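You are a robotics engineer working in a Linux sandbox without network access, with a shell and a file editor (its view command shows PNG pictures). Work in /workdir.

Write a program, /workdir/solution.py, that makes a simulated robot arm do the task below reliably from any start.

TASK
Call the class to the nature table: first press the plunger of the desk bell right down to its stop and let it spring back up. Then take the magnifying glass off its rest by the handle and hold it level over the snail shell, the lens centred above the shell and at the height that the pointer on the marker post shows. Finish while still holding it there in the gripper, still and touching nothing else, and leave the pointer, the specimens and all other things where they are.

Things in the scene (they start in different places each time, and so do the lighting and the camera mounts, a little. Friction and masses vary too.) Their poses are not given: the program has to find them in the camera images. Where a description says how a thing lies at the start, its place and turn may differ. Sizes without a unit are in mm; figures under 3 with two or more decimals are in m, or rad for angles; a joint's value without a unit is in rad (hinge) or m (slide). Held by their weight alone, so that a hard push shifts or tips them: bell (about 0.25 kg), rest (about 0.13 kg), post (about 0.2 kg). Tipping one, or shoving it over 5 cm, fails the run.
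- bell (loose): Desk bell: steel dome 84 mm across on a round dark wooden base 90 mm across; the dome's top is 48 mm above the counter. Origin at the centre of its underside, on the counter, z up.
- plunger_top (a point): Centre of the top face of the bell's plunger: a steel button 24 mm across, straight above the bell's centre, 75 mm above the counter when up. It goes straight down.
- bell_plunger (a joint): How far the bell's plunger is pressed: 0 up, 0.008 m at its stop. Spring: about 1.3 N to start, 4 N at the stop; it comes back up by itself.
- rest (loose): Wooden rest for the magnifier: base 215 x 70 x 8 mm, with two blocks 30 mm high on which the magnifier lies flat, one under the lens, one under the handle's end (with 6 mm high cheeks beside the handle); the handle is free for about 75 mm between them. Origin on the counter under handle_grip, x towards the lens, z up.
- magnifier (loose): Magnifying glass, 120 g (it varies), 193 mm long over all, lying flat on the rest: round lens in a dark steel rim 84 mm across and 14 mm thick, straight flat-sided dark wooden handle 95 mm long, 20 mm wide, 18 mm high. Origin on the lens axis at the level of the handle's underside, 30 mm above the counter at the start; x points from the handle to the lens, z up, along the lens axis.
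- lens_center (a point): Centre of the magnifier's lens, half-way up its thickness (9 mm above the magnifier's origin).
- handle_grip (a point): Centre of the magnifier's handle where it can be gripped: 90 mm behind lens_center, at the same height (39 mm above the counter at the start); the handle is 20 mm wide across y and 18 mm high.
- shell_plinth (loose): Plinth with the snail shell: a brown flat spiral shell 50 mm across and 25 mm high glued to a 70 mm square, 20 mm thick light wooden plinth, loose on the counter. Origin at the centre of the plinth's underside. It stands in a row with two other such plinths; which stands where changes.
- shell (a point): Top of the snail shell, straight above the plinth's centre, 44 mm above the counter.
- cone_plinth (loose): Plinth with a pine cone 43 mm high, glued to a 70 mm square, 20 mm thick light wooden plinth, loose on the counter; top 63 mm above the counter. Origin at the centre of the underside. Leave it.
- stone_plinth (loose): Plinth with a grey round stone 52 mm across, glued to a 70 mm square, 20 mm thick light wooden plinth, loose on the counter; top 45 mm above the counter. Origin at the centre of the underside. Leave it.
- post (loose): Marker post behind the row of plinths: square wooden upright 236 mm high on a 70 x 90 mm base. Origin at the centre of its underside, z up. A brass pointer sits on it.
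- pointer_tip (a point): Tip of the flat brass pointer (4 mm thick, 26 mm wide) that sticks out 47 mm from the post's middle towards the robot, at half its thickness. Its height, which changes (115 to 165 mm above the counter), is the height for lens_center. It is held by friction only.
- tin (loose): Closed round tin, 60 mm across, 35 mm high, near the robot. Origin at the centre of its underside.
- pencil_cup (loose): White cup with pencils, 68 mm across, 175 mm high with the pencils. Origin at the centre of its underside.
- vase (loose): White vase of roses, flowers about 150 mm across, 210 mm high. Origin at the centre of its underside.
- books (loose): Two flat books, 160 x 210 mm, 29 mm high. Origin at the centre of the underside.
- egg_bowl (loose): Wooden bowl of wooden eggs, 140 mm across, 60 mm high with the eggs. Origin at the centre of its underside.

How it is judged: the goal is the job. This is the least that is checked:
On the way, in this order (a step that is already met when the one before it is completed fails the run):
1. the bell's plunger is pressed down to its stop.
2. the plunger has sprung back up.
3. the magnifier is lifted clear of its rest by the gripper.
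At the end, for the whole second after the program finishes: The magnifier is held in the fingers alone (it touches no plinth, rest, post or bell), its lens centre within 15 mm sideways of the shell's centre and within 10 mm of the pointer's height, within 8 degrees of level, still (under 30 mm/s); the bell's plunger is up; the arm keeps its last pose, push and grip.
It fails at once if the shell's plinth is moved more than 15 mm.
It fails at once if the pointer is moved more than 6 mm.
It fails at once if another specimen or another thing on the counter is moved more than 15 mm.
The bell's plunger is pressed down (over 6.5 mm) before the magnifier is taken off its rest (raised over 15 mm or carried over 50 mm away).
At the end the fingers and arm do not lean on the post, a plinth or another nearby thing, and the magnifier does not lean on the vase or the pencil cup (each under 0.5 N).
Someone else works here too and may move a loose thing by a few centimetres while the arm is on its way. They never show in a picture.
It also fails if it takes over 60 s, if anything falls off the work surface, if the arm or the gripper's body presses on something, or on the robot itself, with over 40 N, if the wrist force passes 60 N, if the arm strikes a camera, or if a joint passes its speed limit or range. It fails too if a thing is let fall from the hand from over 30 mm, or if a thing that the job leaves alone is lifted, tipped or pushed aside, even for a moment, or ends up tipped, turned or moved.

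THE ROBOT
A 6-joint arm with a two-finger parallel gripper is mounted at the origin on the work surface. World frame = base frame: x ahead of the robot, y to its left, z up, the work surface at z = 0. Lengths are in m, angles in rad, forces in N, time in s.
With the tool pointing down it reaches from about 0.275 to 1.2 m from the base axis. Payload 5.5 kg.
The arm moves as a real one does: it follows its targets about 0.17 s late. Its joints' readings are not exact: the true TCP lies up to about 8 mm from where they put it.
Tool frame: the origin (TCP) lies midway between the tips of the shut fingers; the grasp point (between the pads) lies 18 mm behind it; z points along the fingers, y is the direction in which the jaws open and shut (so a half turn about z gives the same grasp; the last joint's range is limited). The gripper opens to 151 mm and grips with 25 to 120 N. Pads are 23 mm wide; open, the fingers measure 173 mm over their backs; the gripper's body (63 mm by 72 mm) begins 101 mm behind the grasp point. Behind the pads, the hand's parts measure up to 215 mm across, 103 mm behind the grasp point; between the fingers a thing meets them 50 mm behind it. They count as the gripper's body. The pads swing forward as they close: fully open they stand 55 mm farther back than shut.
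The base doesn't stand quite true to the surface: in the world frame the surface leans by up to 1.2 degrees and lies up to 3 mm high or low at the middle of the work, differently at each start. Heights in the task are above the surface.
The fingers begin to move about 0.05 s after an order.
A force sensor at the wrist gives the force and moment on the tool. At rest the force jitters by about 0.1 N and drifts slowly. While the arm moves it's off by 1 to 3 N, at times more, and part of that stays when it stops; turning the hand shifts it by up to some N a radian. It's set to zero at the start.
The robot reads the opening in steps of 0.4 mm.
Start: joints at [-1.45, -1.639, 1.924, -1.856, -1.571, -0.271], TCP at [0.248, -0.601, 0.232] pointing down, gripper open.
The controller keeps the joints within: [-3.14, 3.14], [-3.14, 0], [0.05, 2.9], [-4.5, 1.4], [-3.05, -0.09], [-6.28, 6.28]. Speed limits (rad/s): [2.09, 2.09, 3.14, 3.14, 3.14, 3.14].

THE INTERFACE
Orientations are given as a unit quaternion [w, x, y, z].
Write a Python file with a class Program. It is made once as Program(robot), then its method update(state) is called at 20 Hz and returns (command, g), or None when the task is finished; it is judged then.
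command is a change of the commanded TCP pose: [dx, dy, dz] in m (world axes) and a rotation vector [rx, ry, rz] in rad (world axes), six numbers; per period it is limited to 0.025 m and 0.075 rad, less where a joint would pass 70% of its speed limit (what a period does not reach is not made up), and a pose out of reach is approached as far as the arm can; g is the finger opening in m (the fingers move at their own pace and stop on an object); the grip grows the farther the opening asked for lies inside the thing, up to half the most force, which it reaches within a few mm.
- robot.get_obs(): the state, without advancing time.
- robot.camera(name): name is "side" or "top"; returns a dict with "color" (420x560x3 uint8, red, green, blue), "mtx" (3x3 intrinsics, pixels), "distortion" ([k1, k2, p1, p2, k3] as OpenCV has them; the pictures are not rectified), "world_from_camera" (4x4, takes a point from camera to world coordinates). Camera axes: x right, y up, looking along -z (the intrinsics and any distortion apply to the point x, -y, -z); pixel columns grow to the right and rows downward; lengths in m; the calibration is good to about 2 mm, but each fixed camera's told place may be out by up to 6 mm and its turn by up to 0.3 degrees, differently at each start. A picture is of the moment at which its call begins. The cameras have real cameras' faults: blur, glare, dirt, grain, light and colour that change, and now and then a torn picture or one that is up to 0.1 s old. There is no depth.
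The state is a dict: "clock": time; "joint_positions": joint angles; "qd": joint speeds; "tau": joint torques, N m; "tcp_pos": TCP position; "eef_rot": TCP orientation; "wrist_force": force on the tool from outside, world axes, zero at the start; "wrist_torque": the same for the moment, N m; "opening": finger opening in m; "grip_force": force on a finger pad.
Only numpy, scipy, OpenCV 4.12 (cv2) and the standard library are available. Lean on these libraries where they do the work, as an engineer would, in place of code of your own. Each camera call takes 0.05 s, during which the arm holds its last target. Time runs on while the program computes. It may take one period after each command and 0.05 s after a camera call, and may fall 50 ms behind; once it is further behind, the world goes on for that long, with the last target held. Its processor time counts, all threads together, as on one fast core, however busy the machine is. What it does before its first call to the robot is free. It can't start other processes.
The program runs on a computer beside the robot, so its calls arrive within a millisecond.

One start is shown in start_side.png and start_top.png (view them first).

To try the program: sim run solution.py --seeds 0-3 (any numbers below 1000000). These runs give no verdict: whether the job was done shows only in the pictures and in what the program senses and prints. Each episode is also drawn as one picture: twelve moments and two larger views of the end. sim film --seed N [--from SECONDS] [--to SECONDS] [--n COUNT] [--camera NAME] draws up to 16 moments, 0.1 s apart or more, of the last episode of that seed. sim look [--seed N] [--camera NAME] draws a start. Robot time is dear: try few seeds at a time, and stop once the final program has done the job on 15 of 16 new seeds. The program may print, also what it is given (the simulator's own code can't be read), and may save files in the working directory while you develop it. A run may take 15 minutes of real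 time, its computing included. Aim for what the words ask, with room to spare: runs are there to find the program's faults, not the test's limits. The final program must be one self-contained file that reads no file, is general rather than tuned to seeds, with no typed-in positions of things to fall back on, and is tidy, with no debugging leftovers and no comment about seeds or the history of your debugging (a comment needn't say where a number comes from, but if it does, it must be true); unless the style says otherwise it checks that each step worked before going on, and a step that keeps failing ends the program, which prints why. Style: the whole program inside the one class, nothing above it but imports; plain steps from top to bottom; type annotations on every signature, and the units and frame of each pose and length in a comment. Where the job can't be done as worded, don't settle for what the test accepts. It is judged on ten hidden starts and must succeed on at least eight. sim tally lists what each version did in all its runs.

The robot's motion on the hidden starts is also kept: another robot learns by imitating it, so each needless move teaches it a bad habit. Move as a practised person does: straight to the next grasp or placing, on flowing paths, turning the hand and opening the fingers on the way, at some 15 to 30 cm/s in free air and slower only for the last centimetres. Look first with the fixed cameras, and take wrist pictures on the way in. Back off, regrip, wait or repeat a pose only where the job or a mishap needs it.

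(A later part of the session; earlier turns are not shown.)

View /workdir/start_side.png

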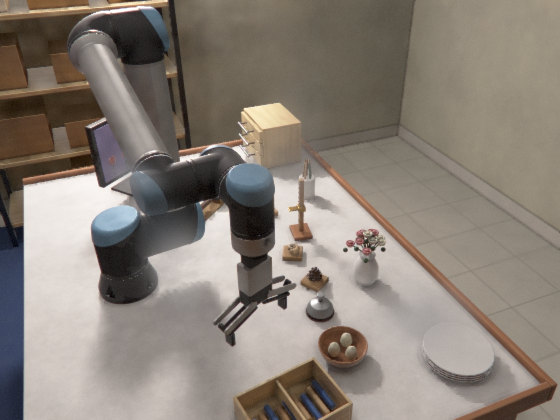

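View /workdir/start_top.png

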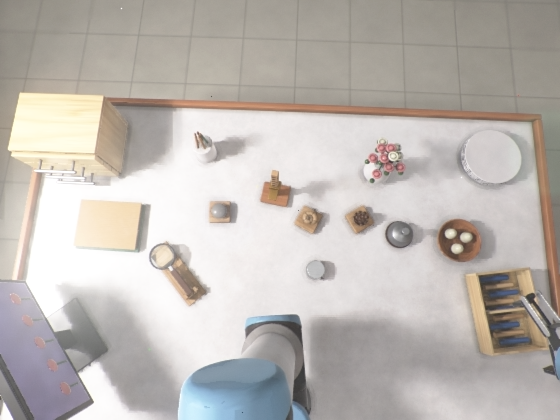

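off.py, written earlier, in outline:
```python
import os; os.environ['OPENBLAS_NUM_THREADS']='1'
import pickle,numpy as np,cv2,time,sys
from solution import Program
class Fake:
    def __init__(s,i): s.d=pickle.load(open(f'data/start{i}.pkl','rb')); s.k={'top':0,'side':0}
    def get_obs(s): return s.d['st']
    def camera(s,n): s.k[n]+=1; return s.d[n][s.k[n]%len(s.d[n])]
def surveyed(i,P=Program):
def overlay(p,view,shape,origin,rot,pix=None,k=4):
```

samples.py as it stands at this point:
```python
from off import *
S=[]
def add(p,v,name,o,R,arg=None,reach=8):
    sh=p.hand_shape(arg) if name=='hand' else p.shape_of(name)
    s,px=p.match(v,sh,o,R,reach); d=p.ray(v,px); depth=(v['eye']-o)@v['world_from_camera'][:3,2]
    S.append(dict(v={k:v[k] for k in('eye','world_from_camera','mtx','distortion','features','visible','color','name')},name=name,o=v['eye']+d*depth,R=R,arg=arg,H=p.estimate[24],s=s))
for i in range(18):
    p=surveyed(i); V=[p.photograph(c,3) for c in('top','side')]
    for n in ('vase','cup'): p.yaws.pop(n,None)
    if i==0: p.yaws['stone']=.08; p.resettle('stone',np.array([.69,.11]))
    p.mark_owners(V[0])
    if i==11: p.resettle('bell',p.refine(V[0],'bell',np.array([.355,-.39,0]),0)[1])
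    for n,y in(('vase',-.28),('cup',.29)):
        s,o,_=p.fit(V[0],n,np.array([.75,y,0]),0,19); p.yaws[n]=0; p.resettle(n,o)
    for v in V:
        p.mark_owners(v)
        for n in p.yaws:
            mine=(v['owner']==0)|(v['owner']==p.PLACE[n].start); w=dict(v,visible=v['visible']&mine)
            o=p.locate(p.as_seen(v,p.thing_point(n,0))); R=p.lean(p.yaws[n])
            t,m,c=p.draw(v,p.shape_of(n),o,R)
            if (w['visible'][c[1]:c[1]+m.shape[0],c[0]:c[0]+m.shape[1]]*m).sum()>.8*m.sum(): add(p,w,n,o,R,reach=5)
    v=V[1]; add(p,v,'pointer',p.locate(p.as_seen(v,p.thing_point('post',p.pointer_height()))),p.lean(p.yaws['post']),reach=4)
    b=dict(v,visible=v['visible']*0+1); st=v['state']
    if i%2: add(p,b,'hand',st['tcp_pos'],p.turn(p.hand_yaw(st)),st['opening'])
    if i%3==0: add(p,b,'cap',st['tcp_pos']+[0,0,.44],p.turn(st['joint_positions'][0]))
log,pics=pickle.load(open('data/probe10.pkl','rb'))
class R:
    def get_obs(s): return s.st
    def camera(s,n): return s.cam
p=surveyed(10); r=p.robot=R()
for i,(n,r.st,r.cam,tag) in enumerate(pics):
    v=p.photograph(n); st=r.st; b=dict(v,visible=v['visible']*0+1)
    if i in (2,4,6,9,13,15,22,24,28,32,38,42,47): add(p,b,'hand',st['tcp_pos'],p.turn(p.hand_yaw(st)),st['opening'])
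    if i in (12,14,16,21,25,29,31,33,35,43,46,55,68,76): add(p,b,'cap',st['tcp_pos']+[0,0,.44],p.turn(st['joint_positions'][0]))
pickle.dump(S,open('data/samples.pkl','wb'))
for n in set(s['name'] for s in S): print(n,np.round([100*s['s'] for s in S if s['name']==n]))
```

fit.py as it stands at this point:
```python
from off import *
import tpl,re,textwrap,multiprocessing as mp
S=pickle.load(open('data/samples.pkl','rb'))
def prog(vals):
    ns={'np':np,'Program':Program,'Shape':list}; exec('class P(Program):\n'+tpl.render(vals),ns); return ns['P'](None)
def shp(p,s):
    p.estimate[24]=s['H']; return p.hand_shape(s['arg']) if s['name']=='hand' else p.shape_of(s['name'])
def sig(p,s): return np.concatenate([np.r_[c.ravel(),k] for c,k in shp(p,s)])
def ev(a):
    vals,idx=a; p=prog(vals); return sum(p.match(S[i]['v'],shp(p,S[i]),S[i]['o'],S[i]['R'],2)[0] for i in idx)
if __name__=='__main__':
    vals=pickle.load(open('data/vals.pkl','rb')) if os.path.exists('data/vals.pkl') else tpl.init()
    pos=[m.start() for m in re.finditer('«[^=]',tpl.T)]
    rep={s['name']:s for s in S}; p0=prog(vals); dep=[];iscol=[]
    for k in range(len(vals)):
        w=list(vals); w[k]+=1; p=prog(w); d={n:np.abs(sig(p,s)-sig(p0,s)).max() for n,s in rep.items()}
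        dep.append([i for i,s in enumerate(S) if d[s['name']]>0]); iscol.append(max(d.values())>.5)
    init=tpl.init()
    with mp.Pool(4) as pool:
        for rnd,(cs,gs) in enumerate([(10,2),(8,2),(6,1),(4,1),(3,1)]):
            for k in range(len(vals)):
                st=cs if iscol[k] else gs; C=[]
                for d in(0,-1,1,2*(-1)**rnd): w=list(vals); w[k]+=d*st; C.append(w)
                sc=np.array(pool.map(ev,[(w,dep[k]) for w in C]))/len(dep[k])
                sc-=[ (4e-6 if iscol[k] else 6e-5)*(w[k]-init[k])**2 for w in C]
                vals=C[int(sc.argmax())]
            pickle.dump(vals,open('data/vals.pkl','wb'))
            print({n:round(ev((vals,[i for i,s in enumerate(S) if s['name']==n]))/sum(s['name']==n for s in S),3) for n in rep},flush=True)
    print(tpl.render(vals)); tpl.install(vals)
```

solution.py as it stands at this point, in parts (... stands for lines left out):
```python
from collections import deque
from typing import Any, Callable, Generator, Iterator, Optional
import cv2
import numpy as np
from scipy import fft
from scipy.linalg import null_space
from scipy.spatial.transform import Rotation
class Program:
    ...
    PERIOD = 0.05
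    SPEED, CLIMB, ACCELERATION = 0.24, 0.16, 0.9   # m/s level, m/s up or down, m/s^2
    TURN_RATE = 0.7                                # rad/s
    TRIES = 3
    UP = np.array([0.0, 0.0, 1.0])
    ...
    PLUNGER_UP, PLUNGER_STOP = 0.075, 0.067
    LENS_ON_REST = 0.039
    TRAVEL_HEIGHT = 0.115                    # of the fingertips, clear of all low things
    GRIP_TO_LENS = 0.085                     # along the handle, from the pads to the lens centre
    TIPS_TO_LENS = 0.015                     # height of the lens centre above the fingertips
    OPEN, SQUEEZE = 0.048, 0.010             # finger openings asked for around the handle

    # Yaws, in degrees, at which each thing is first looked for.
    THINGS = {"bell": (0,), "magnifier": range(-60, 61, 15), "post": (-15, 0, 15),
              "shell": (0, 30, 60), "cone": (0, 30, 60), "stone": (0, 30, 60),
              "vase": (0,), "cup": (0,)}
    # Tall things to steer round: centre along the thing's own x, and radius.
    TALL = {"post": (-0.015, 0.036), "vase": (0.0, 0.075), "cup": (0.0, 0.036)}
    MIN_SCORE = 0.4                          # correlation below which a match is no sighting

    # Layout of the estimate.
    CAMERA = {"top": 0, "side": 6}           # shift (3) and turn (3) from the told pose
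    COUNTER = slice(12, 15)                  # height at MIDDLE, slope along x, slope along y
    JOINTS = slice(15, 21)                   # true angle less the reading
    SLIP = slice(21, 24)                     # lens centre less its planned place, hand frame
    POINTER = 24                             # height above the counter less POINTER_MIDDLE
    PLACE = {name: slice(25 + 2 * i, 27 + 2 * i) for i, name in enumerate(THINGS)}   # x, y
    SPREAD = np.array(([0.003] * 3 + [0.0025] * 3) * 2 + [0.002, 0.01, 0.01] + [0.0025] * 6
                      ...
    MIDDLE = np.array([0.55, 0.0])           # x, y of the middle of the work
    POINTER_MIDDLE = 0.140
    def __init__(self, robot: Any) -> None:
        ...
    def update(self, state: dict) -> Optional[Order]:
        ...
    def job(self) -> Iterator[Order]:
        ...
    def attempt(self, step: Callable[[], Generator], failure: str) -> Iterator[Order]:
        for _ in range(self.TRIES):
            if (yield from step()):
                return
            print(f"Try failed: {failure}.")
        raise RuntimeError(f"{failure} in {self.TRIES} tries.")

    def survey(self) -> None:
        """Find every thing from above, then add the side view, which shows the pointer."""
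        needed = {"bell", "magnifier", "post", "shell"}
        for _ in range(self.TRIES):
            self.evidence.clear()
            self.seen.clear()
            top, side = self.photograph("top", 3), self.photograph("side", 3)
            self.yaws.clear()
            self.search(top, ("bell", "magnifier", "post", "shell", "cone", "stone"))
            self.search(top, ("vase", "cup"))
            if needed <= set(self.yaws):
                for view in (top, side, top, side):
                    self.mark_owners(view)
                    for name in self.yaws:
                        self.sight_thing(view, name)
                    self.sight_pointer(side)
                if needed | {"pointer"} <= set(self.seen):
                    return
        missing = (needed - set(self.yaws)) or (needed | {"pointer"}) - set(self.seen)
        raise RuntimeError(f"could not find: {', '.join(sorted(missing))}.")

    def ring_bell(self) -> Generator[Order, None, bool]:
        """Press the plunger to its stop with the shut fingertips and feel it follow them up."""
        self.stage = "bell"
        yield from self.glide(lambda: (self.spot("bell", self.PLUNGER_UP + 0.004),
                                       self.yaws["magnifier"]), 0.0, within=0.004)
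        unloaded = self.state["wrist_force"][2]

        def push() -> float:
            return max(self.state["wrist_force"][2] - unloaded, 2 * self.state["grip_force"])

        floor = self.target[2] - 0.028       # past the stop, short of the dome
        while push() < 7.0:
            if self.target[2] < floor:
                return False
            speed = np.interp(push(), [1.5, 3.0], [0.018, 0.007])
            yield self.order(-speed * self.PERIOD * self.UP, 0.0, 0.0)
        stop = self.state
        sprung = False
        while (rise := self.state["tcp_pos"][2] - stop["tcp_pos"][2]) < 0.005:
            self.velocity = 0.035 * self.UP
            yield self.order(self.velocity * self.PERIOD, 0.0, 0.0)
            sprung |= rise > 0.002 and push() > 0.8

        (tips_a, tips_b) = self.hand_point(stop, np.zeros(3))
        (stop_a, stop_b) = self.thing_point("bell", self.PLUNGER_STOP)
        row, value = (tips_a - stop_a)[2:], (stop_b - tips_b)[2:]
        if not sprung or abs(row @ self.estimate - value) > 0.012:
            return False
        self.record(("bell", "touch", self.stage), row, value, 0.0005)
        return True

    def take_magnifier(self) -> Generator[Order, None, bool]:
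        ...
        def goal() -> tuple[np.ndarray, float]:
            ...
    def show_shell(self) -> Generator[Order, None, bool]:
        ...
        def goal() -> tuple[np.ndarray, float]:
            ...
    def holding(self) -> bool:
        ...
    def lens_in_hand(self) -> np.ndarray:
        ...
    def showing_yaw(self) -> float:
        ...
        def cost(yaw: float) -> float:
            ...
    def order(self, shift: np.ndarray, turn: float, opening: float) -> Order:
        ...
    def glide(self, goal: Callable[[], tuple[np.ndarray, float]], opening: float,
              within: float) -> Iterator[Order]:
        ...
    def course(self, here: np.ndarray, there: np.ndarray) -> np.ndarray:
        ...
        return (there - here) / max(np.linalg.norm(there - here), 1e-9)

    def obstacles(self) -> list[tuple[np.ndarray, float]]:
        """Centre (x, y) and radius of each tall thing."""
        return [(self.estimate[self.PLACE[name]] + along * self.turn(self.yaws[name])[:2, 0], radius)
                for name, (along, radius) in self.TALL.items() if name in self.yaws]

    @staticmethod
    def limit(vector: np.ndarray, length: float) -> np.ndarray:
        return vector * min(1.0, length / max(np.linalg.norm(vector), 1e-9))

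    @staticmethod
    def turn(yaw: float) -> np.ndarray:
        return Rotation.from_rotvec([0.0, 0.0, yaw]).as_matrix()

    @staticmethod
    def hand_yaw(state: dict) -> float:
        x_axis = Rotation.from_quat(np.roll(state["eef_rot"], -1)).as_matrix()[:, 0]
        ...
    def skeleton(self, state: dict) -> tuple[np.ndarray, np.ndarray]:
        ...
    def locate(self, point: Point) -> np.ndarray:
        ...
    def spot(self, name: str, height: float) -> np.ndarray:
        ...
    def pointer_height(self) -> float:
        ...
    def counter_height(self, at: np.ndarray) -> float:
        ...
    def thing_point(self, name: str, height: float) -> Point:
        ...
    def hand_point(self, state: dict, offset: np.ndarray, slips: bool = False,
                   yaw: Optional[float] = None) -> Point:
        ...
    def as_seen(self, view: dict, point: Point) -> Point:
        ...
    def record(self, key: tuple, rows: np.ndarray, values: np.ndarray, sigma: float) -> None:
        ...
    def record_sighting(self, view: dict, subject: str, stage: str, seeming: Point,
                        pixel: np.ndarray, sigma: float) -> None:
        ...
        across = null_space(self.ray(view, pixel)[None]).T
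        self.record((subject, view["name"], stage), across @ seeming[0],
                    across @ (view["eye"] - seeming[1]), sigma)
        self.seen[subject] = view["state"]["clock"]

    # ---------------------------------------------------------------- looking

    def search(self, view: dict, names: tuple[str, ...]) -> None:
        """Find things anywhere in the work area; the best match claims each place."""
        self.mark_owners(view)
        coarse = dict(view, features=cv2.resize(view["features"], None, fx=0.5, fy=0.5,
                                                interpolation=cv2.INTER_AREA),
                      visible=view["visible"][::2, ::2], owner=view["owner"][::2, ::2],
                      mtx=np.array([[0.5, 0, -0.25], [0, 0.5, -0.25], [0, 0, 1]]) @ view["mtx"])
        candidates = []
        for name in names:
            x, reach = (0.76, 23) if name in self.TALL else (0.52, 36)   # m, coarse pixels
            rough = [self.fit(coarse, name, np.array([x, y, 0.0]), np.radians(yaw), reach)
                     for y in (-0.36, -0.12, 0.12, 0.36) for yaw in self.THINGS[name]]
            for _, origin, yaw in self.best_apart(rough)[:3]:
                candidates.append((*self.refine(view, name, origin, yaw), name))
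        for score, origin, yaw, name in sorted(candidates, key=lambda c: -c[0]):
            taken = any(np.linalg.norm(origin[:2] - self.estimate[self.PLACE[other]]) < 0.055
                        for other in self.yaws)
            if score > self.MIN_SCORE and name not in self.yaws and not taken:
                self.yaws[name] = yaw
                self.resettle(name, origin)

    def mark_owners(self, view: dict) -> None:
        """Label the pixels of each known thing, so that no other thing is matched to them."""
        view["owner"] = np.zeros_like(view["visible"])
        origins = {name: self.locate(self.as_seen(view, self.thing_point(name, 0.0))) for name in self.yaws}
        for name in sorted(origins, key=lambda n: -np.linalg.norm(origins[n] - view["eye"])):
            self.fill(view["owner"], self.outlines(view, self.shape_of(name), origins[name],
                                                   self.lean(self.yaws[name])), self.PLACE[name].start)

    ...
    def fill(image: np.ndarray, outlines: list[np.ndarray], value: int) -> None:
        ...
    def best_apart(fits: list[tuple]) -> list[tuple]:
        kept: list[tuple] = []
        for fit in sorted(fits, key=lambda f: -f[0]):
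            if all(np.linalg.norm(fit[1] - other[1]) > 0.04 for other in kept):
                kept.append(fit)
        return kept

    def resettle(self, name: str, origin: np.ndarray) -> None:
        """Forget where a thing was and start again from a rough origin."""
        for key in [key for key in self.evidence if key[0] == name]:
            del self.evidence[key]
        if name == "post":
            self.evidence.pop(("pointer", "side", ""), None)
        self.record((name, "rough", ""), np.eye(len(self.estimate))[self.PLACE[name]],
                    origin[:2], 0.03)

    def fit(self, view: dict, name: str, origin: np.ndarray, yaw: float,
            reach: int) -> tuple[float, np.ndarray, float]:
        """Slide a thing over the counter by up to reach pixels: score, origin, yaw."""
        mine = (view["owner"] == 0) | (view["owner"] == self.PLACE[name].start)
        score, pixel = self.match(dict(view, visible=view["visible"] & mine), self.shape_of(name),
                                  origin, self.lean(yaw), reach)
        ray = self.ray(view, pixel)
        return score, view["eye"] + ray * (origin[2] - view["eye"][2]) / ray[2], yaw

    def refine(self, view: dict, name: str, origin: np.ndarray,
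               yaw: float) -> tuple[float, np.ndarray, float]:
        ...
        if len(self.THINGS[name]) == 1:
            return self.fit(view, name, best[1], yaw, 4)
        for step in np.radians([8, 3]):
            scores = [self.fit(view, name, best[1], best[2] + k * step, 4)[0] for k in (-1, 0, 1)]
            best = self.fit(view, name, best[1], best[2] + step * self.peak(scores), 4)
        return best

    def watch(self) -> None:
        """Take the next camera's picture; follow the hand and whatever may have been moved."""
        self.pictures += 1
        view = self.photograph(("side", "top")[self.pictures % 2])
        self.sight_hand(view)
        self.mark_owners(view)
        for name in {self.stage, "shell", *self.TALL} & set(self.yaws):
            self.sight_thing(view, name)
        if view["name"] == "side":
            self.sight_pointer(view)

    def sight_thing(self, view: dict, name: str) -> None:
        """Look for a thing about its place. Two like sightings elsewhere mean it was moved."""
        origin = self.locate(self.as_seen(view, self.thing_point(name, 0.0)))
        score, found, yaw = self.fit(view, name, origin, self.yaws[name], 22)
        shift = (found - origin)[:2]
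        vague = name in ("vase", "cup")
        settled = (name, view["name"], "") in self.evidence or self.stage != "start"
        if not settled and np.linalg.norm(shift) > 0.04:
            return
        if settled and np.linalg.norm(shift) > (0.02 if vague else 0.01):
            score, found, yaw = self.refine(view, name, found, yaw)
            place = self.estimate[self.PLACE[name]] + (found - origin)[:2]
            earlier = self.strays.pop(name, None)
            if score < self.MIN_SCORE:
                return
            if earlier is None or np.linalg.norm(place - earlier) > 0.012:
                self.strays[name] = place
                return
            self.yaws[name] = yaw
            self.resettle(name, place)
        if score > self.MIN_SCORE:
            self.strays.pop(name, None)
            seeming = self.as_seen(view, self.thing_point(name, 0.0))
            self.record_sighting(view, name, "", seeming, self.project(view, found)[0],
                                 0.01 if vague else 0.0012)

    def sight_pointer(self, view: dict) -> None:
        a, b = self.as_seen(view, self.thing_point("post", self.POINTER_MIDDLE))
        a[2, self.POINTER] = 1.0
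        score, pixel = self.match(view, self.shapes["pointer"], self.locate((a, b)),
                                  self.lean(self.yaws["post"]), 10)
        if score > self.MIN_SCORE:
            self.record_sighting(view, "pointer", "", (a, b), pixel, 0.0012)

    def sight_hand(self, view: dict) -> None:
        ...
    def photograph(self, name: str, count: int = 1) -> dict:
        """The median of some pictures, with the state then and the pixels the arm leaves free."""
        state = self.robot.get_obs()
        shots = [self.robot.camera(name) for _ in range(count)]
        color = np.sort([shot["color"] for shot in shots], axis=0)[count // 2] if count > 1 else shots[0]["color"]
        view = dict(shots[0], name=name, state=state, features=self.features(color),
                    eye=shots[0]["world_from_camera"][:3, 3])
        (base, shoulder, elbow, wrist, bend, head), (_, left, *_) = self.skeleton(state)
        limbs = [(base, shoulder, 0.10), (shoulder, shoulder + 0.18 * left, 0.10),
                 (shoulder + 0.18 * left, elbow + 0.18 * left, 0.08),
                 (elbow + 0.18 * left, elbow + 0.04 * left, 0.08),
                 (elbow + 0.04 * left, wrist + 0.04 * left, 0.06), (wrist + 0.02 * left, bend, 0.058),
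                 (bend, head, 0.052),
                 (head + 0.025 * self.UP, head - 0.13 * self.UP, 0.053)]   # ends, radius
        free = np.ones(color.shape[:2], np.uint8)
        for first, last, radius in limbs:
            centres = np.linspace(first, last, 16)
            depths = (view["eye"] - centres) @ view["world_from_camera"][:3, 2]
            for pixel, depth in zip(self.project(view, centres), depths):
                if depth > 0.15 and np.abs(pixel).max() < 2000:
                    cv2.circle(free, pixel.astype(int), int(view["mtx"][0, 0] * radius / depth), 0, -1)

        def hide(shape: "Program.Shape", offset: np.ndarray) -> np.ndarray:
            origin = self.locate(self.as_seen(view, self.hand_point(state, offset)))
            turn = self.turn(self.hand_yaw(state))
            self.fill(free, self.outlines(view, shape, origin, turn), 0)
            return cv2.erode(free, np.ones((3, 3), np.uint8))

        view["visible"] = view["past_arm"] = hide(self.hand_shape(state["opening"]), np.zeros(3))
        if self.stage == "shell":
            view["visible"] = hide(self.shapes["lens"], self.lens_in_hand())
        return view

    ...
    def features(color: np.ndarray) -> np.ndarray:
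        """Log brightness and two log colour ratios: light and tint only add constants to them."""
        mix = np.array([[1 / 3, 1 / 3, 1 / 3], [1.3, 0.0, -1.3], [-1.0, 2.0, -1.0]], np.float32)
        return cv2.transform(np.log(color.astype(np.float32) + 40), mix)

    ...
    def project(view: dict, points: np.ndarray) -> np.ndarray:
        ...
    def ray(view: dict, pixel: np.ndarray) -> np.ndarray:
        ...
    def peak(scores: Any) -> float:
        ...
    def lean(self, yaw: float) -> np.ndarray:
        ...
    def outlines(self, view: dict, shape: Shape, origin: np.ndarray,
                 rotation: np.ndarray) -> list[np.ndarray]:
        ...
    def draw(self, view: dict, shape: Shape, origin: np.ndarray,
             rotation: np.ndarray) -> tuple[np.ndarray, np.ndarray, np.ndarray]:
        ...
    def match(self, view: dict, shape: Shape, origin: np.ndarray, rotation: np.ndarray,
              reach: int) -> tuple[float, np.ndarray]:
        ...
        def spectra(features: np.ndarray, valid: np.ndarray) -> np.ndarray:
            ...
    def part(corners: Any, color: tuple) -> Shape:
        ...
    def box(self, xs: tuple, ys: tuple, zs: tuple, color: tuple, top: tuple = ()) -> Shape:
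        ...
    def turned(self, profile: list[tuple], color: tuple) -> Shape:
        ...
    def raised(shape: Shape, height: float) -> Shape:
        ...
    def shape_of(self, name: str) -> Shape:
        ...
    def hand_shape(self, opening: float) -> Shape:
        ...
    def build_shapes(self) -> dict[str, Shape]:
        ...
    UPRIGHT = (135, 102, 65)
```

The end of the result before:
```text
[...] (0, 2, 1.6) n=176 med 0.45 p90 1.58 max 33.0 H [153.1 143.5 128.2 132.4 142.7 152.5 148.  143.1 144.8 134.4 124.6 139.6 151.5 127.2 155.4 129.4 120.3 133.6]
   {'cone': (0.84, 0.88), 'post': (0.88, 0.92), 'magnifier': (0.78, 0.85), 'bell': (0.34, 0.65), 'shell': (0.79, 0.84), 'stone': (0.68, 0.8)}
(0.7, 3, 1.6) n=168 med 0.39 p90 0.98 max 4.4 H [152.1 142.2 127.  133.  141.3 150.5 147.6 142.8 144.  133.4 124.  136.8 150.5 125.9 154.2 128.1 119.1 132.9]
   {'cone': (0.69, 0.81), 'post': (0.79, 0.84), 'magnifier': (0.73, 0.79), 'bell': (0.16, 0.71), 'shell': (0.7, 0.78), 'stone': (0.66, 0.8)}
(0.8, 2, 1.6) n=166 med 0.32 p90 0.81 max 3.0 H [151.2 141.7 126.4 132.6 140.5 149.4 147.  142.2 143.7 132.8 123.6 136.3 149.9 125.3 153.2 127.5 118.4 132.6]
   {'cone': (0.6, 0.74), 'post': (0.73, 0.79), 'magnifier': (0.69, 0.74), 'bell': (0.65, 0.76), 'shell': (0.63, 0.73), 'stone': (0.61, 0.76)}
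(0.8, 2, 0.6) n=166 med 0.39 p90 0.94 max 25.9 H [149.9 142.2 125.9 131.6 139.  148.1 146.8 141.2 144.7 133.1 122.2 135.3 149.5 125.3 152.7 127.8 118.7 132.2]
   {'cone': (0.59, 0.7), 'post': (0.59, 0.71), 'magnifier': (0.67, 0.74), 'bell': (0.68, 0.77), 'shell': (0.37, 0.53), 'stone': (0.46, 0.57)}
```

```bash
cd /workdir; python3 - <<'E'
s=open('solution.py').read()
a=s.index('        """Log brightness'); b=s.index('    @staticmethod\n    def project')
s=s[:a]+'''        """Log brightness and two log colour ratios, with most of the soft shading taken out."""
        mix = np.array([[1 / 3, 1 / 3, 1 / 3], [2.0, 0.0, -2.0], [-1.5, 3.0, -1.5]], np.float32)
        planes = cv2.transform(np.log(color.astype(np.float32) + 40), mix)
        return planes - 0.8 * cv2.GaussianBlur(planes, (0, 0), 2.0)

'''+s[b:]
a=s.index('    def search('); b=s.index('    def mark_owners')
s=s[:a]+'''    def search(self, top: dict) -> None:
        """Find the things of the job anywhere in the work area; the best match claims a place."""
        candidates = [(*self.refine(top, name, origin, yaw), name)
                      for name in self.THINGS if name not in self.DECOR
                      for _, origin, yaw in self.scan(top, name)[:3]]
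        for score, origin, yaw, name in sorted(candidates, key=lambda c: -c[0]):
            taken = any(np.linalg.norm(origin[:2] - self.estimate[self.PLACE[other]]) < 0.055
                        for other in self.yaws)
            if score > self.MIN_SCORE and name not in self.yaws and not taken:
                self.resettle(name, origin, yaw)

    def search_decor(self, top: dict, side: dict) -> None:
        """Place the vase and the cup roughly: being white on white, they need both views."""
        halved = self.halve(side)
        for name in self.DECOR:
            fits = [(score + self.fit(halved, name, origin, 0.0, 4)[0], origin)
                    for score, origin, _ in self.scan(top, name)]
            score, origin = max(fits, key=lambda fit: fit[0])
            if score > 2 * self.MIN_SCORE:
                self.resettle(name, origin, 0.0)

    def scan(self, view: dict, name: str) -> list[tuple[float, np.ndarray, float]]:
        """Rough, distinct places for a thing from tiles of the work area, best first."""
        halved = self.halve(view)
        xs = (0.74,) if name in self.TALL else (0.41, 0.63)
        fits = [self.fit(halved, name, np.array([x, y, 0.0]), np.radians(yaw), 22)
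                for x in xs for y in (-0.36, -0.12, 0.12, 0.36) for yaw in self.THINGS[name]]
        kept: list[tuple[float, np.ndarray, float]] = []
        for fit in sorted(fits, key=lambda fit: -fit[0]):
            if all(np.linalg.norm(fit[1] - other[1]) > 0.04 for other in kept):
                kept.append(fit)
        return kept

    def halve(self, view: dict) -> dict:
        """The view at half the resolution."""
        color = cv2.resize(view["color"], None, fx=0.5, fy=0.5, interpolation=cv2.INTER_AREA)
        return dict(view, features=self.features(color), visible=view["visible"][::2, ::2],
                    owner=view["owner"][::2, ::2],
                    mtx=np.array([[0.5, 0, -0.25], [0, 0.5, -0.25], [0, 0, 1]]) @ view["mtx"])

'''+s[b:]
a=s.index('    @staticmethod\n    def best_apart'); b=s.index('    def resettle')
s=s[:a]+s[b:]
s=s.replace('''    def resettle(self, name: str, origin: np.ndarray) -> None:
        """Forget where a thing was and start again from a rough origin."""
''','''    def resettle(self, name: str, origin: np.ndarray, yaw: float) -> None:
        """Forget where a thing was and start again from a rough origin and a yaw."""
        self.yaws[name] = yaw
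''')
a=s.index('    def survey'); b=s.index('    def ring_bell')
s=s[:a]+'''    def survey(self) -> None:
        """Find every thing from above, then add the side view, which shows the pointer."""
        for _ in range(self.TRIES):
            for memory in (self.evidence, self.yaws, self.seen):
                memory.clear()
            top, side = self.photograph("top", 3), self.photograph("side", 3)
            self.search(top)
            for view in (top, side, top, side):
                self.follow(view, set(self.yaws))
            missing = {"bell", "magnifier", "shell", "post", "pointer"} - set(self.seen)
            if not missing:
                self.search_decor(top, side)
                return
        raise RuntimeError(f"could not find: {', '.join(sorted(missing))}.")

'''+s[b:]
a=s.index('    def watch'); b=s.index('    def sight_pointer')
s=s[:a]+'''    def watch(self) -> None:
        """Take the next camera's picture; follow the hand and the things that matter now."""
        self.pictures += 1
        view = self.photograph(("side", "top")[self.pictures % 2])
        self.sight_hand(view)
        self.follow(view, {self.stage, "shell", "post"})

    def follow(self, view: dict, names: set[str]) -> None:
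        self.mark_owners(view)
        for name in sorted(names):
            self.sight_thing(view, name)
        if view["name"] == "side" and "post" in names:
            self.sight_pointer(view)

    def sight_thing(self, view: dict, name: str) -> None:
        """Look for a thing about its place. Two like sightings elsewhere mean it was moved."""
        origin = self.locate(self.as_seen(view, self.thing_point(name, 0.0)))
        surveying = self.stage == "start"
        score, found, yaw = self.fit(view, name, origin, self.yaws[name], 8 if surveying else 24)
        if not surveying and np.linalg.norm(found - origin) > 0.01:
            score, found, yaw = self.refine(view, name, found, yaw)
            place = self.estimate[self.PLACE[name]] + (found - origin)[:2]
            earlier = self.strays.pop(name, None)
            if score < self.MIN_SCORE:
                return
            if earlier is None or np.linalg.norm(place - earlier) > 0.012:
                self.strays[name] = place
                return
            self.resettle(name, place, yaw)
        if score > self.MIN_SCORE:
            self.strays.pop(name, None)
            self.record_sighting(view, name, "", self.as_seen(view, self.thing_point(name, 0.0)),
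                                 self.project(view, found)[0], 0.001)

'''+s[b:]
s=s.replace('''    # Tall things''','''    DECOR = ("vase", "cup")
    # Tall things''')
s=s.replace('''name=name, state=state, features=self.features(color),
''','''name=name, state=state, color=color, features=self.features(color),
                    owner=np.zeros(color.shape[:2], np.uint8),
''')
open('solution.py','w').write(s)
E
sed -i "s/p.yaws\['stone'\]=.08; p.resettle('stone',np.array(\[.69,.11\]))/p.resettle('stone',np.array([.69,.11]),.08)/; /if i==11/d; s/p.yaws\[n\]=0; p.resettle(n,o)/p.resettle(n,o,0)/; s/p.fit(V\[0\],n,np.array(\[.75,y,0\]),0,19)/p.fit(p.halve(V[0]),n,np.array([.75,y,0]),0,10)/; s/w=dict(v,visible=v\['visible'\]&mine)/w=dict(v,visible=v['visible']\&mine)/; s/add(p,w,n,o,R,reach=5)/add(p,p.halve(w) if n in p.DECOR else w,n,o,R,reach=5)/" samples.py
python3 samples.py >/dev/null; rm data/vals.pkl; sed -i 's/\[(10,2),(8,2),(6,1),(4,1),(3,1)\]/[(10,2),(8,2),(6,1),(4,1)]/' fit.py; python3 fit.py; python3 off.py 0 18
```

```text
{'cone': 0.749, 'bell': 0.761, 'post': 0.757, 'magnifier': 0.755, 'shell': 0.721, 'stone': 0.753, 'vase': 0.333, 'cup': 0.587, 'pointer': 0.736, 'cap': 0.709, 'hand': 0.533}
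{'cone': 0.749, 'bell': 0.761, 'post': 0.757, 'magnifier': 0.755, 'shell': 0.721, 'stone': 0.753, 'vase': 0.333, 'cup': 0.587, 'pointer': 0.736, 'cap': 0.709, 'hand': 0.58}
{'cone': 0.746, 'bell': 0.764, 'post': 0.758, 'magnifier': 0.758, 'shell': 0.725, 'stone': 0.755, 'vase': 0.334, 'cup': 0.587, 'pointer': 0.738, 'cap': 0.71, 'hand': 0.597}
{'cone': 0.752, 'bell': 0.765, 'post': 0.759, 'magnifier': 0.761, 'shell': 0.725, 'stone': 0.757, 'vase': 0.335, 'cup': 0.587, 'pointer': 0.739, 'cap': 0.71, 'hand': 0.603}
    def shape_of(self, name: str) -> Shape:
        if name != "post":
            return self.shapes[name]
        height = self.pointer_height()
        above = self.box((-10, 10), (-10, 10), (1000 * height + 7, 236), self.UPRIGHT, (172, 145, 119))
        return self.shapes["post"] + self.raised(self.shapes["slider"], height) + above

    def hand_shape(self, opening: float) -> Shape:
        """The gripper at an opening in m, hand frame. Each finger swings on 80 mm links."""
        out = 500 * opening
        back = 80 - np.sqrt(80 ** 2 - out ** 2)
        black, grey = (62,) * 3, (93,) * 3
        shape = self.box((-14, 14), (-26, 26), (117, 145), black)
        for side in (1, -1):
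            shape += self.box((-11.5, 11.5), (side * out, side * (out + 11)), (back, back + 36), black)
            shape += self.box((-9, 9), (side * (out + 8), side * (out + 21)),
                              (back + 37, back + 45), black)
            links = (((-13, 13), black, (12, 33), (12, 112), 4),
                     ((-21, -17), grey, (25, 54), (23, 133), 5),
                     ((17, 21), grey, (25, 54), (23, 133), 5))   # x, colour, ends (y, z), radius
            for xs, color, (y0, z0), (y1, z1), radius in links:
                shape += self.part([(x, side * (y + dy), z + dz) for x in xs
                                    for y, z in ((out + y0, back + z0), (y1, z1))
                                    for dy in (-radius, radius) for dz in (-radius, radius)], color)
        body = (84,) * 3
        return (shape + self.box((-18, 18), (-33, 33), (142, 180), body)
                + self.box((-18, 18), (-33, 33), (180, 230), (*body, 0)))

    def build_shapes(self) -> dict[str, Shape]:
        """Each shape in its own frame: things from the counter, the lens from its centre."""
        wood, wood_top = (110, 85, 64), (159, 126, 95)
        plinth = self.box((-35, 35), (-35, 35), (0, 20), wood, wood_top)
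        lens = (self.box((-151, -56), (-10, 10), (-9, 9), (72, 46, 32), (79, 56, 48))
                + self.box((-56, -42), (-5, 5), (-6, 6), (153, 147, 151)))
        for start in np.arange(20) * np.pi / 10:
            lens += self.part([(r * np.cos(a), r * np.sin(a), z) for r in (37, 42) for z in (-7, 7)
                               for a in (start, start + np.pi / 10)], (62, 54, 54))
        rest = (self.box((-173, 42), (-35, 35), (0, 8), (101, 79, 63), (140, 110, 84))
                + self.box((-26, 25), (-31, 31), (8, 30), (106, 84, 65), (176, 148, 123))
                + self.box((-152, -138), (-23, 23), (8, 36), wood, wood_top))
        brass, brass_top = (132, 91, 45), (182, 148, 88)
        slider = (self.box((-14, 14), (-14, 14), (-8, 8), brass, brass_top)
                  + self.box((-47, -16), (-13, 13), (-2, 2), brass, brass_top))
        return {
            "bell": (self.turned([(45, 0), (45, 11)], (47, 38, 36))
                     + self.turned([(42, 11), (41, 24)], (108, 108, 110))
                     + self.turned([(29, 32), (24, 44), (8, 48)], (135, 135, 140))
                     + self.turned([(8, 48), (8, 70)], (88,) * 3)
                     + self.turned([(12, 70), (12, 75)], (157, 160, 168))),
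            "lens": lens,
            "magnifier": rest + self.raised(lens, self.LENS_ON_REST),
            "shell": (plinth + self.turned([(22, 20), (21, 28), (21, 37)], (107, 80, 58))
                      + self.turned([(21, 39), (16, 40)], (155, 130, 104))
                      + self.turned([(8, 40), (4, 44)], (94, 75, 60))),
            "cone": plinth + self.turned([(19, 21), (25, 33), (18, 48), (4, 63)], (58, 39, 27)),
            "stone": plinth + self.turned([(16, 20), (26, 33), (20, 39), (10, 45)], (118, 113, 108)),
            "post": (self.box((-35, 35), (-45, 45), (0, 13), (79, 57, 50), (126, 88, 65))
                     + self.box((-10, 10), (-10, 10), (12, 236), self.UPRIGHT)),
            "slider": slider,
            "pointer": (self.box((-10, 10), (-10, 10), (-50, 0), (*self.UPRIGHT, 0)) + slider
                        + self.box((-10, 10), (-10, 10), (7, 50), (*self.UPRIGHT, 0))),
            "vase": (self.turned([(30, 0), (54, 45), (22, 115)], (161, 157, 156))
                     + self.turned([(10, 125), (38, 166)], (114, 105, 103))
                     + self.turned([(52, 180), (38, 200)], (142, 113, 115))),
            "cup": (self.turned([(34, 0), (34, 97)], (152,) * 3)
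                    + self.turned([(34, 97)], (191,) * 3)
                    + self.turned([(20, 102), (12, 165)], (110, 99, 90))),
            "cap": (self.turned([(45, -120), (45, 0)], (40, 40, 42, 0))
                    + self.box((-120, 0), (-43, 43), (-61, -30), (60, 60, 62, 0))
                    + self.part([(r * np.cos(a), r * np.sin(a), z - slant * np.cos(a))
                                 for r, z, slant in ((45, -11, 19), (42, 11, 0), (36, 20, 0))
                                 for a in np.arange(24) * np.pi / 12], (119, 160, 196))),
        }

    UPRIGHT = (116, 88, 65)

 0 1.9s H=149 bell 0.81 0.84 (0.59,-0.27) magn 0.76 0.13 (0.54, 0.15) post 0.80 0.73 (0.69, 0.25) shel 0.62 0.06 (0.43, 0.06) cone 0.80 0.78 (0.62,-0.02) ston 0.50 0.68 (0.68, 0.11) vase ---- cup 0.50 0.55 (0.80, 0.26) 
 1 1.8s H=142 bell 0.75 0.30 (0.59, 0.25) magn 0.81 0.78 (0.49,-0.39) post 0.80 0.72 (0.67,-0.09) shel 0.79 0.00 (0.49, 0.15) cone 0.81 0.81 (0.64, 0.08) ston 0.76 0.77 (0.60,-0.20) vase ---- cup 0.51 0.64 (0.72, 0.25) 
 2 1.7s H=126 bell 0.76 0.79 (0.48,-0.32) magn 0.72 0.34 (0.52, 0.16) post 0.82 0.77 (0.71,-0.06) shel 0.74 0.79 (0.70, 0.06) cone 0.72 0.54 (0.50,-0.11) ston 0.80 0.81 (0.59,-0.22) vase ---- cup 0.51 0.36 (0.72, 0.31) 
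 3 2.0s H=134 bell 0.69 0.29 (0.52, 0.38) magn 0.74 0.70 (0.58,-0.26) post 0.76 0.71 (0.68, 0.00) shel 0.68 0.03 (0.49,-0.05) cone 0.73 0.27 (0.50,-0.17) ston 0.72 0.01 (0.51, 0.21) vase ---- cup 0.52 0.41 (0.74, 0.26) 
 4 1.4s H=140 bell 0.78 0.62 (0.52,-0.37) magn 0.74 0.10 (0.56, 0.33) post 0.79 0.68 (0.72, 0.22) shel 0.73 0.70 (0.65,-0.22) cone 0.78 0.69 (0.57, 0.11) ston 0.81 0.69 (0.53,-0.09) vase ---- cup 0.47 0.37 (0.79, 0.33) 
 5 1.4s H=148 bell 0.75 0.00 (0.54, 0.28) magn 0.79 0.65 (0.56,-0.34) post 0.76 0.63 (0.67, 0.08) shel 0.73 0.65 (0.59,-0.21) cone 0.81 0.67 (0.68,-0.07) ston 0.60 0.70 (0.67, 0.25) vase ---- cup 0.48 0.41 (0.74, 0.34) 
 6 1.9s H=144 bell 0.78 0.77 (0.57,-0.26) magn 0.77 0.13 (0.58, 0.38) post 0.77 0.75 (0.67, 0.12) shel 0.77 0.20 (0.54, 0.14) cone 0.72 0.77 (0.69,-0.10) ston 0.77 0.78 (0.49,-0.09) vase ---- cup 0.46 0.35 (0.74, 0.28) 
 7 2.1s H=141 bell 0.75 0.09 (0.52, 0.36) magn 0.78 0.77 (0.66,-0.25) post 0.84 0.73 (0.66, 0.04) shel 0.75 0.80 (0.57,-0.08) cone 0.77 0.02 (0.44,-0.01) ston 0.84 0.00 (0.55, 0.19) vase ---- cup 0.36 0.51 (0.71, 0.22) 
 8 1.8s H=145 bell 0.82 0.82 (0.48,-0.39) magn 0.76 0.38 (0.45, 0.31) post 0.82 0.81 (0.70, 0.03) shel 0.71 0.63 (0.48,-0.08) cone 0.68 0.42 (0.53, 0.07) ston 0.75 0.71 (0.54,-0.24) vase ---- cup 0.50 0.40 (0.76, 0.26) 
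 9 2.2s H=134 bell 0.75 0.00 (0.55, 0.30) magn 0.73 0.45 (0.51,-0.17) post 0.78 0.66 (0.73,-0.09) shel 0.65 0.63 (0.60, 0.03) cone 0.64 0.00 (0.54, 0.17) ston 0.77 0.46 (0.51,-0.05) vase ---- cup 0.46 0.53 (0.70, 0.27) 
10 1.4s H=123 bell 0.79 0.73 (0.41,-0.36) magn 0.78 0.50 (0.63, 0.23) post 0.82 0.81 (0.71, 0.03) shel 0.73 0.70 (0.59, 0.11) cone 0.75 0.75 (0.56,-0.21) ston 0.76 0.77 (0.68,-0.09) vase ---- cup 0.53 0.52 (0.75, 0.23) 
11 1.5s H=137 bell 0.80 0.77 (0.37,-0.37) magn 0.75 0.44 (0.52, 0.18) post 0.78 0.68 (0.69, 0.14) shel 0.74 0.79 (0.62, 0.02) cone 0.76 0.26 (0.47,-0.22) ston 0.79 0.79 (0.64,-0.12) vase ---- cup 0.39 0.56 (0.73, 0.24) 
12 1.8s H=149 bell 0.75 0.37 (0.50, 0.29) magn 0.80 0.73 (0.60,-0.30) post 0.72 0.73 (0.69,-0.09) shel 0.73 0.00 (0.50, 0.10) cone 0.69 0.76 (0.67, 0.15) ston 0.75 0.47 (0.51,-0.13) vase ---- cup 0.56 0.63 (0.71, 0.28) 
13 1.8s H=127 bell 0.75 0.64 (0.63, 0.22) magn 0.76 0.67 (0.40,-0.31) post 0.82 0.74 (0.69,-0.08) shel 0.78 0.71 (0.51,-0.09) cone 0.75 0.24 (0.55, 0.10) ston 0.78 0.79 (0.60,-0.01) vase ---- cup 0.53 0.52 (0.74, 0.33) 
14 1.5s H=153 bell 0.79 0.00 (0.58, 0.35) magn 0.81 0.61 (0.54,-0.27) post 0.76 0.66 (0.75,-0.07) shel 0.65 0.27 (0.48,-0.06) cone 0.75 0.66 (0.60,-0.15) ston 0.66 0.69 (0.65, 0.11) vase ---- cup 0.44 0.55 (0.69, 0.23) 
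15 2.0s H=130 bell 0.77 0.88 (0.38,-0.27) magn 0.81 0.57 (0.51, 0.22) post 0.80 0.73 (0.67, 0.00) shel 0.74 0.75 (0.53,-0.07) cone 0.81 0.18 (0.54, 0.07) ston 0.81 0.83 (0.63,-0.13) vase ---- cup 0.55 0.44 (0.74, 0.29) 
16 1.7s H=119 bell 0.81 0.00 (0.56, 0.29) magn 0.77 0.73 (0.49,-0.44) post 0.77 0.73 (0.72,-0.02) shel 0.70 0.72 (0.51,-0.16) cone 0.77 0.80 (0.65, 0.12) ston 0.73 0.05 (0.53, 0.15) vase ---- cup 0.67 0.56 (0.73, 0.28) 
17 1.8s H=134 bell 0.68 0.67 (0.42,-0.38) magn 0.80 0.23 (0.53, 0.13) post 0.80 0.76 (0.71,-0.04) shel 0.72 0.74 (0.58, 0.01) cone 0.76 0.80 (0.66, 0.16) ston 0.76 0.56 (0.47,-0.23) vase ---- cup 0.53 0.41 (0.74, 0.31)
```

```bash
cd /workdir; python3 - <<'E'
s=open('solution.py').read()
a=s.index('    def search(');b=s.index('    def mark_owners')
s=s[:a]+'''    def search(self, top: dict) -> None:
        """Find the things of the job anywhere in the work area; the best match claims a place."""
        coarse = self.shrink(top, 2)
        candidates = [(*self.refine(top, name, origin, yaw), name)
                      for name in self.THINGS if name not in self.DECOR
                      for _, origin, yaw in self.scan(coarse, name)[:3]]
        for score, origin, yaw, name in sorted(candidates, key=lambda c: -c[0]):
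            taken = any(np.linalg.norm(origin[:2] - self.estimate[self.PLACE[other]]) < 0.055
                        for other in self.yaws)
            if score > self.MIN_SCORE and name not in self.yaws and not taken:
                self.resettle(name, origin, yaw)

    def search_decor(self, top: dict, side: dict) -> None:
        """Place the vase and the cup roughly: being white on white, they need both views."""
        for name, factor in self.DECOR.items():
            coarse = self.shrink(side, factor)
            fits = [(score + self.fit(coarse, name, origin, 0.0, 4)[0], origin)
                    for score, origin, _ in self.scan(self.shrink(top, factor), name)]
            score, origin = max(fits, key=lambda fit: fit[0])
            if score > 2 * self.MIN_SCORE:
                self.resettle(name, origin, 0.0)

    def scan(self, view: dict, name: str) -> list[tuple[float, np.ndarray, float]]:
        """Rough, distinct places for a thing from tiles of the work area, best first."""
        xs = (0.74,) if name in self.TALL else (0.41, 0.63)
        reach = round(0.14 * view["mtx"][0, 0] / view["eye"][2])   # half a tile and a little more
        fits = [self.fit(view, name, np.array([x, y, 0.0]), np.radians(yaw), reach)
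                for x in xs for y in (-0.36, -0.12, 0.12, 0.36) for yaw in self.THINGS[name]]
        kept: list[tuple[float, np.ndarray, float]] = []
        for fit in sorted(fits, key=lambda fit: -fit[0]):
            if all(np.linalg.norm(fit[1] - other[1]) > 0.04 for other in kept):
                kept.append(fit)
        return kept

    def shrink(self, view: dict, factor: int) -> dict:
        """The view at a lower resolution."""
        scale = 1 / factor
        color = cv2.resize(view["color"], None, fx=scale, fy=scale, interpolation=cv2.INTER_AREA)
        pixels = np.array([[scale, 0, (scale - 1) / 2], [0, scale, (scale - 1) / 2], [0, 0, 1]])
        return dict(view, features=self.features(color), mtx=pixels @ view["mtx"],
                    **{key: view[key][::factor, ::factor] for key in ("visible", "owner")})

'''+s[b:]
s=s.replace('DECOR = ("vase", "cup")','DECOR = {"vase": 4, "cup": 2}            # how far the pictures are shrunk to find them')
s=s.replace('''        mine = (view["owner"] == 0) | (view["owner"] == self.PLACE[name].start)
''','''        mine = (view["owner"] == 0) | (view["owner"] == self.PLACE[name].start)
''')
open('solution.py','w').write(s)
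E
python3 off.py 0 18 | sed 's/bell.*vase/vase/'; python3 -c "
from off import *
import cProfile,pstats
cProfile.run('surveyed(3)','/tmp/p'); pstats.Stats('/tmp/p').sort_stats('tottime').print_stats(14)" | tail -20
cat > devtail.py <<'E'


import pickle as _pk, time as _t, os as _os
_Base=Program
class _Rec:
    def __init__(s,r): s.r=r; s.pics=[]
    def get_obs(s): s.st=s.r.get_obs(); return s.st
    def camera(s,n):
        c=s.r.camera(n); s.pics.append((n,s.st,c,s.p.stage)); return c
class Program(_Base):
    def __init__(s,r):
        super().__init__(_Rec(r)); s.robot.p=s; s.log=[]; s.ev=[]; s.last=None
    def resettle(s,n,o,y):
        if s.stage!='start': print(f"MOVED {n} t={s.state['clock']:.2f} stage {s.stage} by",((o[:2]-s.estimate[s.PLACE[n]])*1e3).round(),round(np.degrees(y-s.yaws[n])),'tcp dist',round(np.linalg.norm(s.state['tcp_pos'][:2]-o[:2]),3))
        super().resettle(n,o,y)
    def update(s,st):
        t=_t.process_time(); c=super().update(st); t=_t.process_time()-t
        s.log.append(dict(st=st,target=s.target.copy(),stage=s.stage,cpu=t,est=s.estimate.copy(),yaws=dict(s.yaws),c=c,strays=dict(s.strays)))
        if s.stage!=s.last: print(s.stage,round(st['clock'],2),end='; '); s.last=s.stage
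        if c is None:
            tag=f"{s.robot.pics[0][2]['world_from_camera'][0,3]*1e6:.0f}"; print('TAG',tag)
            P=s.robot.pics; _os.makedirs(f'data/run_{tag}',exist_ok=True)
            _pk.dump(dict(log=s.log,evidence=s.evidence,n=len(P)),open(f'data/run_{tag}/log.pkl','wb'))
            for k in range(0,len(P),60): _pk.dump(P[k:k+60],open(f'data/run_{tag}/pics{k//60}.pkl','wb'))
        return c
E
cat > dev.sh <<'E'
cat solution.py devtail.py > dev.py; sim run dev.py --seeds $1 > /tmp/out.txt; cat /tmp/out.txt
python3 - <<'P'
import re,os,shutil
seed=None
for l in open('/tmp/out.txt'):
    m=re.match(r'seed (\d+):',l)
    if m: seed=m.group(1)
    m=re.search(r'TAG (\S+)',l)
    if m:
        shutil.rmtree(f'data/seed{seed}',ignore_errors=True); os.rename(f'data/run_{m.group(1)}',f'data/seed{seed}')
P
E
```

```text
 0 2.0s H=149 vase 0.19 0.17 (0.73,-0.23) cup 0.50 0.55 (0.80, 0.26) 
 1 2.1s H=141 vase 0.21 0.11 (0.69,-0.24) cup 0.51 0.65 (0.72, 0.25) 
 2 2.2s H=126 vase 0.24 0.21 (0.70,-0.26) cup 0.51 0.36 (0.72, 0.31) 
 3 1.8s H=134 vase 0.18 0.12 (0.71,-0.24) cup 0.52 0.41 (0.74, 0.26) 
 4 2.4s H=140 vase 0.22 0.16 (0.76,-0.26) cup 0.47 0.37 (0.79, 0.33) 
 5 1.9s H=148 vase 0.20 0.11 (0.75,-0.29) cup 0.48 0.41 (0.74, 0.34) 
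 6 1.9s H=144 vase 0.25 0.10 (0.72,-0.25) cup 0.46 0.35 (0.74, 0.28) 
 7 1.7s H=141 vase 0.22 0.25 (0.76,-0.31) cup 0.36 0.51 (0.71, 0.22) 
 8 1.5s H=145 vase ---- cup 0.50 0.40 (0.76, 0.26) 
 9 1.2s H=134 vase ---- cup 0.46 0.53 (0.70, 0.27) 
10 1.3s H=123 vase 0.25 0.18 (0.70,-0.30) cup 0.53 0.52 (0.75, 0.23) 
11 1.4s H=137 vase 0.25 0.25 (0.70,-0.35) cup 0.39 0.56 (0.73, 0.24) 
12 1.4s H=149 vase 0.23 0.13 (0.76,-0.24) cup 0.56 0.63 (0.71, 0.28) 
13 1.8s H=127 vase 0.20 0.13 (0.74,-0.25) cup 0.53 0.52 (0.74, 0.33) 
14 2.2s H=153 vase 0.23 0.22 (0.77,-0.27) cup 0.44 0.55 (0.69, 0.23) 
15 2.3s H=130 vase 0.21 0.11 (0.70,-0.25) cup 0.55 0.44 (0.74, 0.29) 
16 1.6s H=119 vase 0.22 0.17 (0.74,-0.28) cup 0.67 0.56 (0.73, 0.28) 
17 1.9s H=134 vase 0.20 0.09 (0.73,-0.26) cup 0.53 0.41 (0.74, 0.31) 
   Ordered by: internal time
   List reduced from 260 to 14 due to restriction <14>

   ncalls  tottime  percall  cumtime  percall filename:lineno(function)
      750    0.151    0.000    0.151    0.000 {projectPoints}
      346    0.097    0.000    0.097    0.000 {built-in method scipy.fft._pocketfft.pypocketfft.c2r}
      346    0.081    0.000    1.058    0.003 /workdir/solution.py:601(match)
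      692    0.080    0.000    0.080    0.000 {built-in method scipy.fft._pocketfft.pypocketfft.r2c}
      344    0.075    0.000    1.177    0.003 /workdir/solution.py:427(fit)
      346    0.069    0.000    0.343    0.001 /workdir/solution.py:584(draw)
      692    0.040    0.000    0.270    0.000 /workdir/solution.py:609(spectra)
      699    0.039    0.000    0.039    0.000 {GaussianBlur}
     4478    0.035    0.000    0.035    0.000 {method 'reduce' of 'numpy.ufunc' objects}
        2    0.035    0.017    0.035    0.017 {method 'sort' of 'numpy.ndarray' objects}
      351    0.033    0.000    0.033    0.000 {resize}
      692    0.033    0.000    0.033    0.000 {warpAffine}
      353    0.027    0.000    0.078    0.000 /workdir/solution.py:548(features)
```

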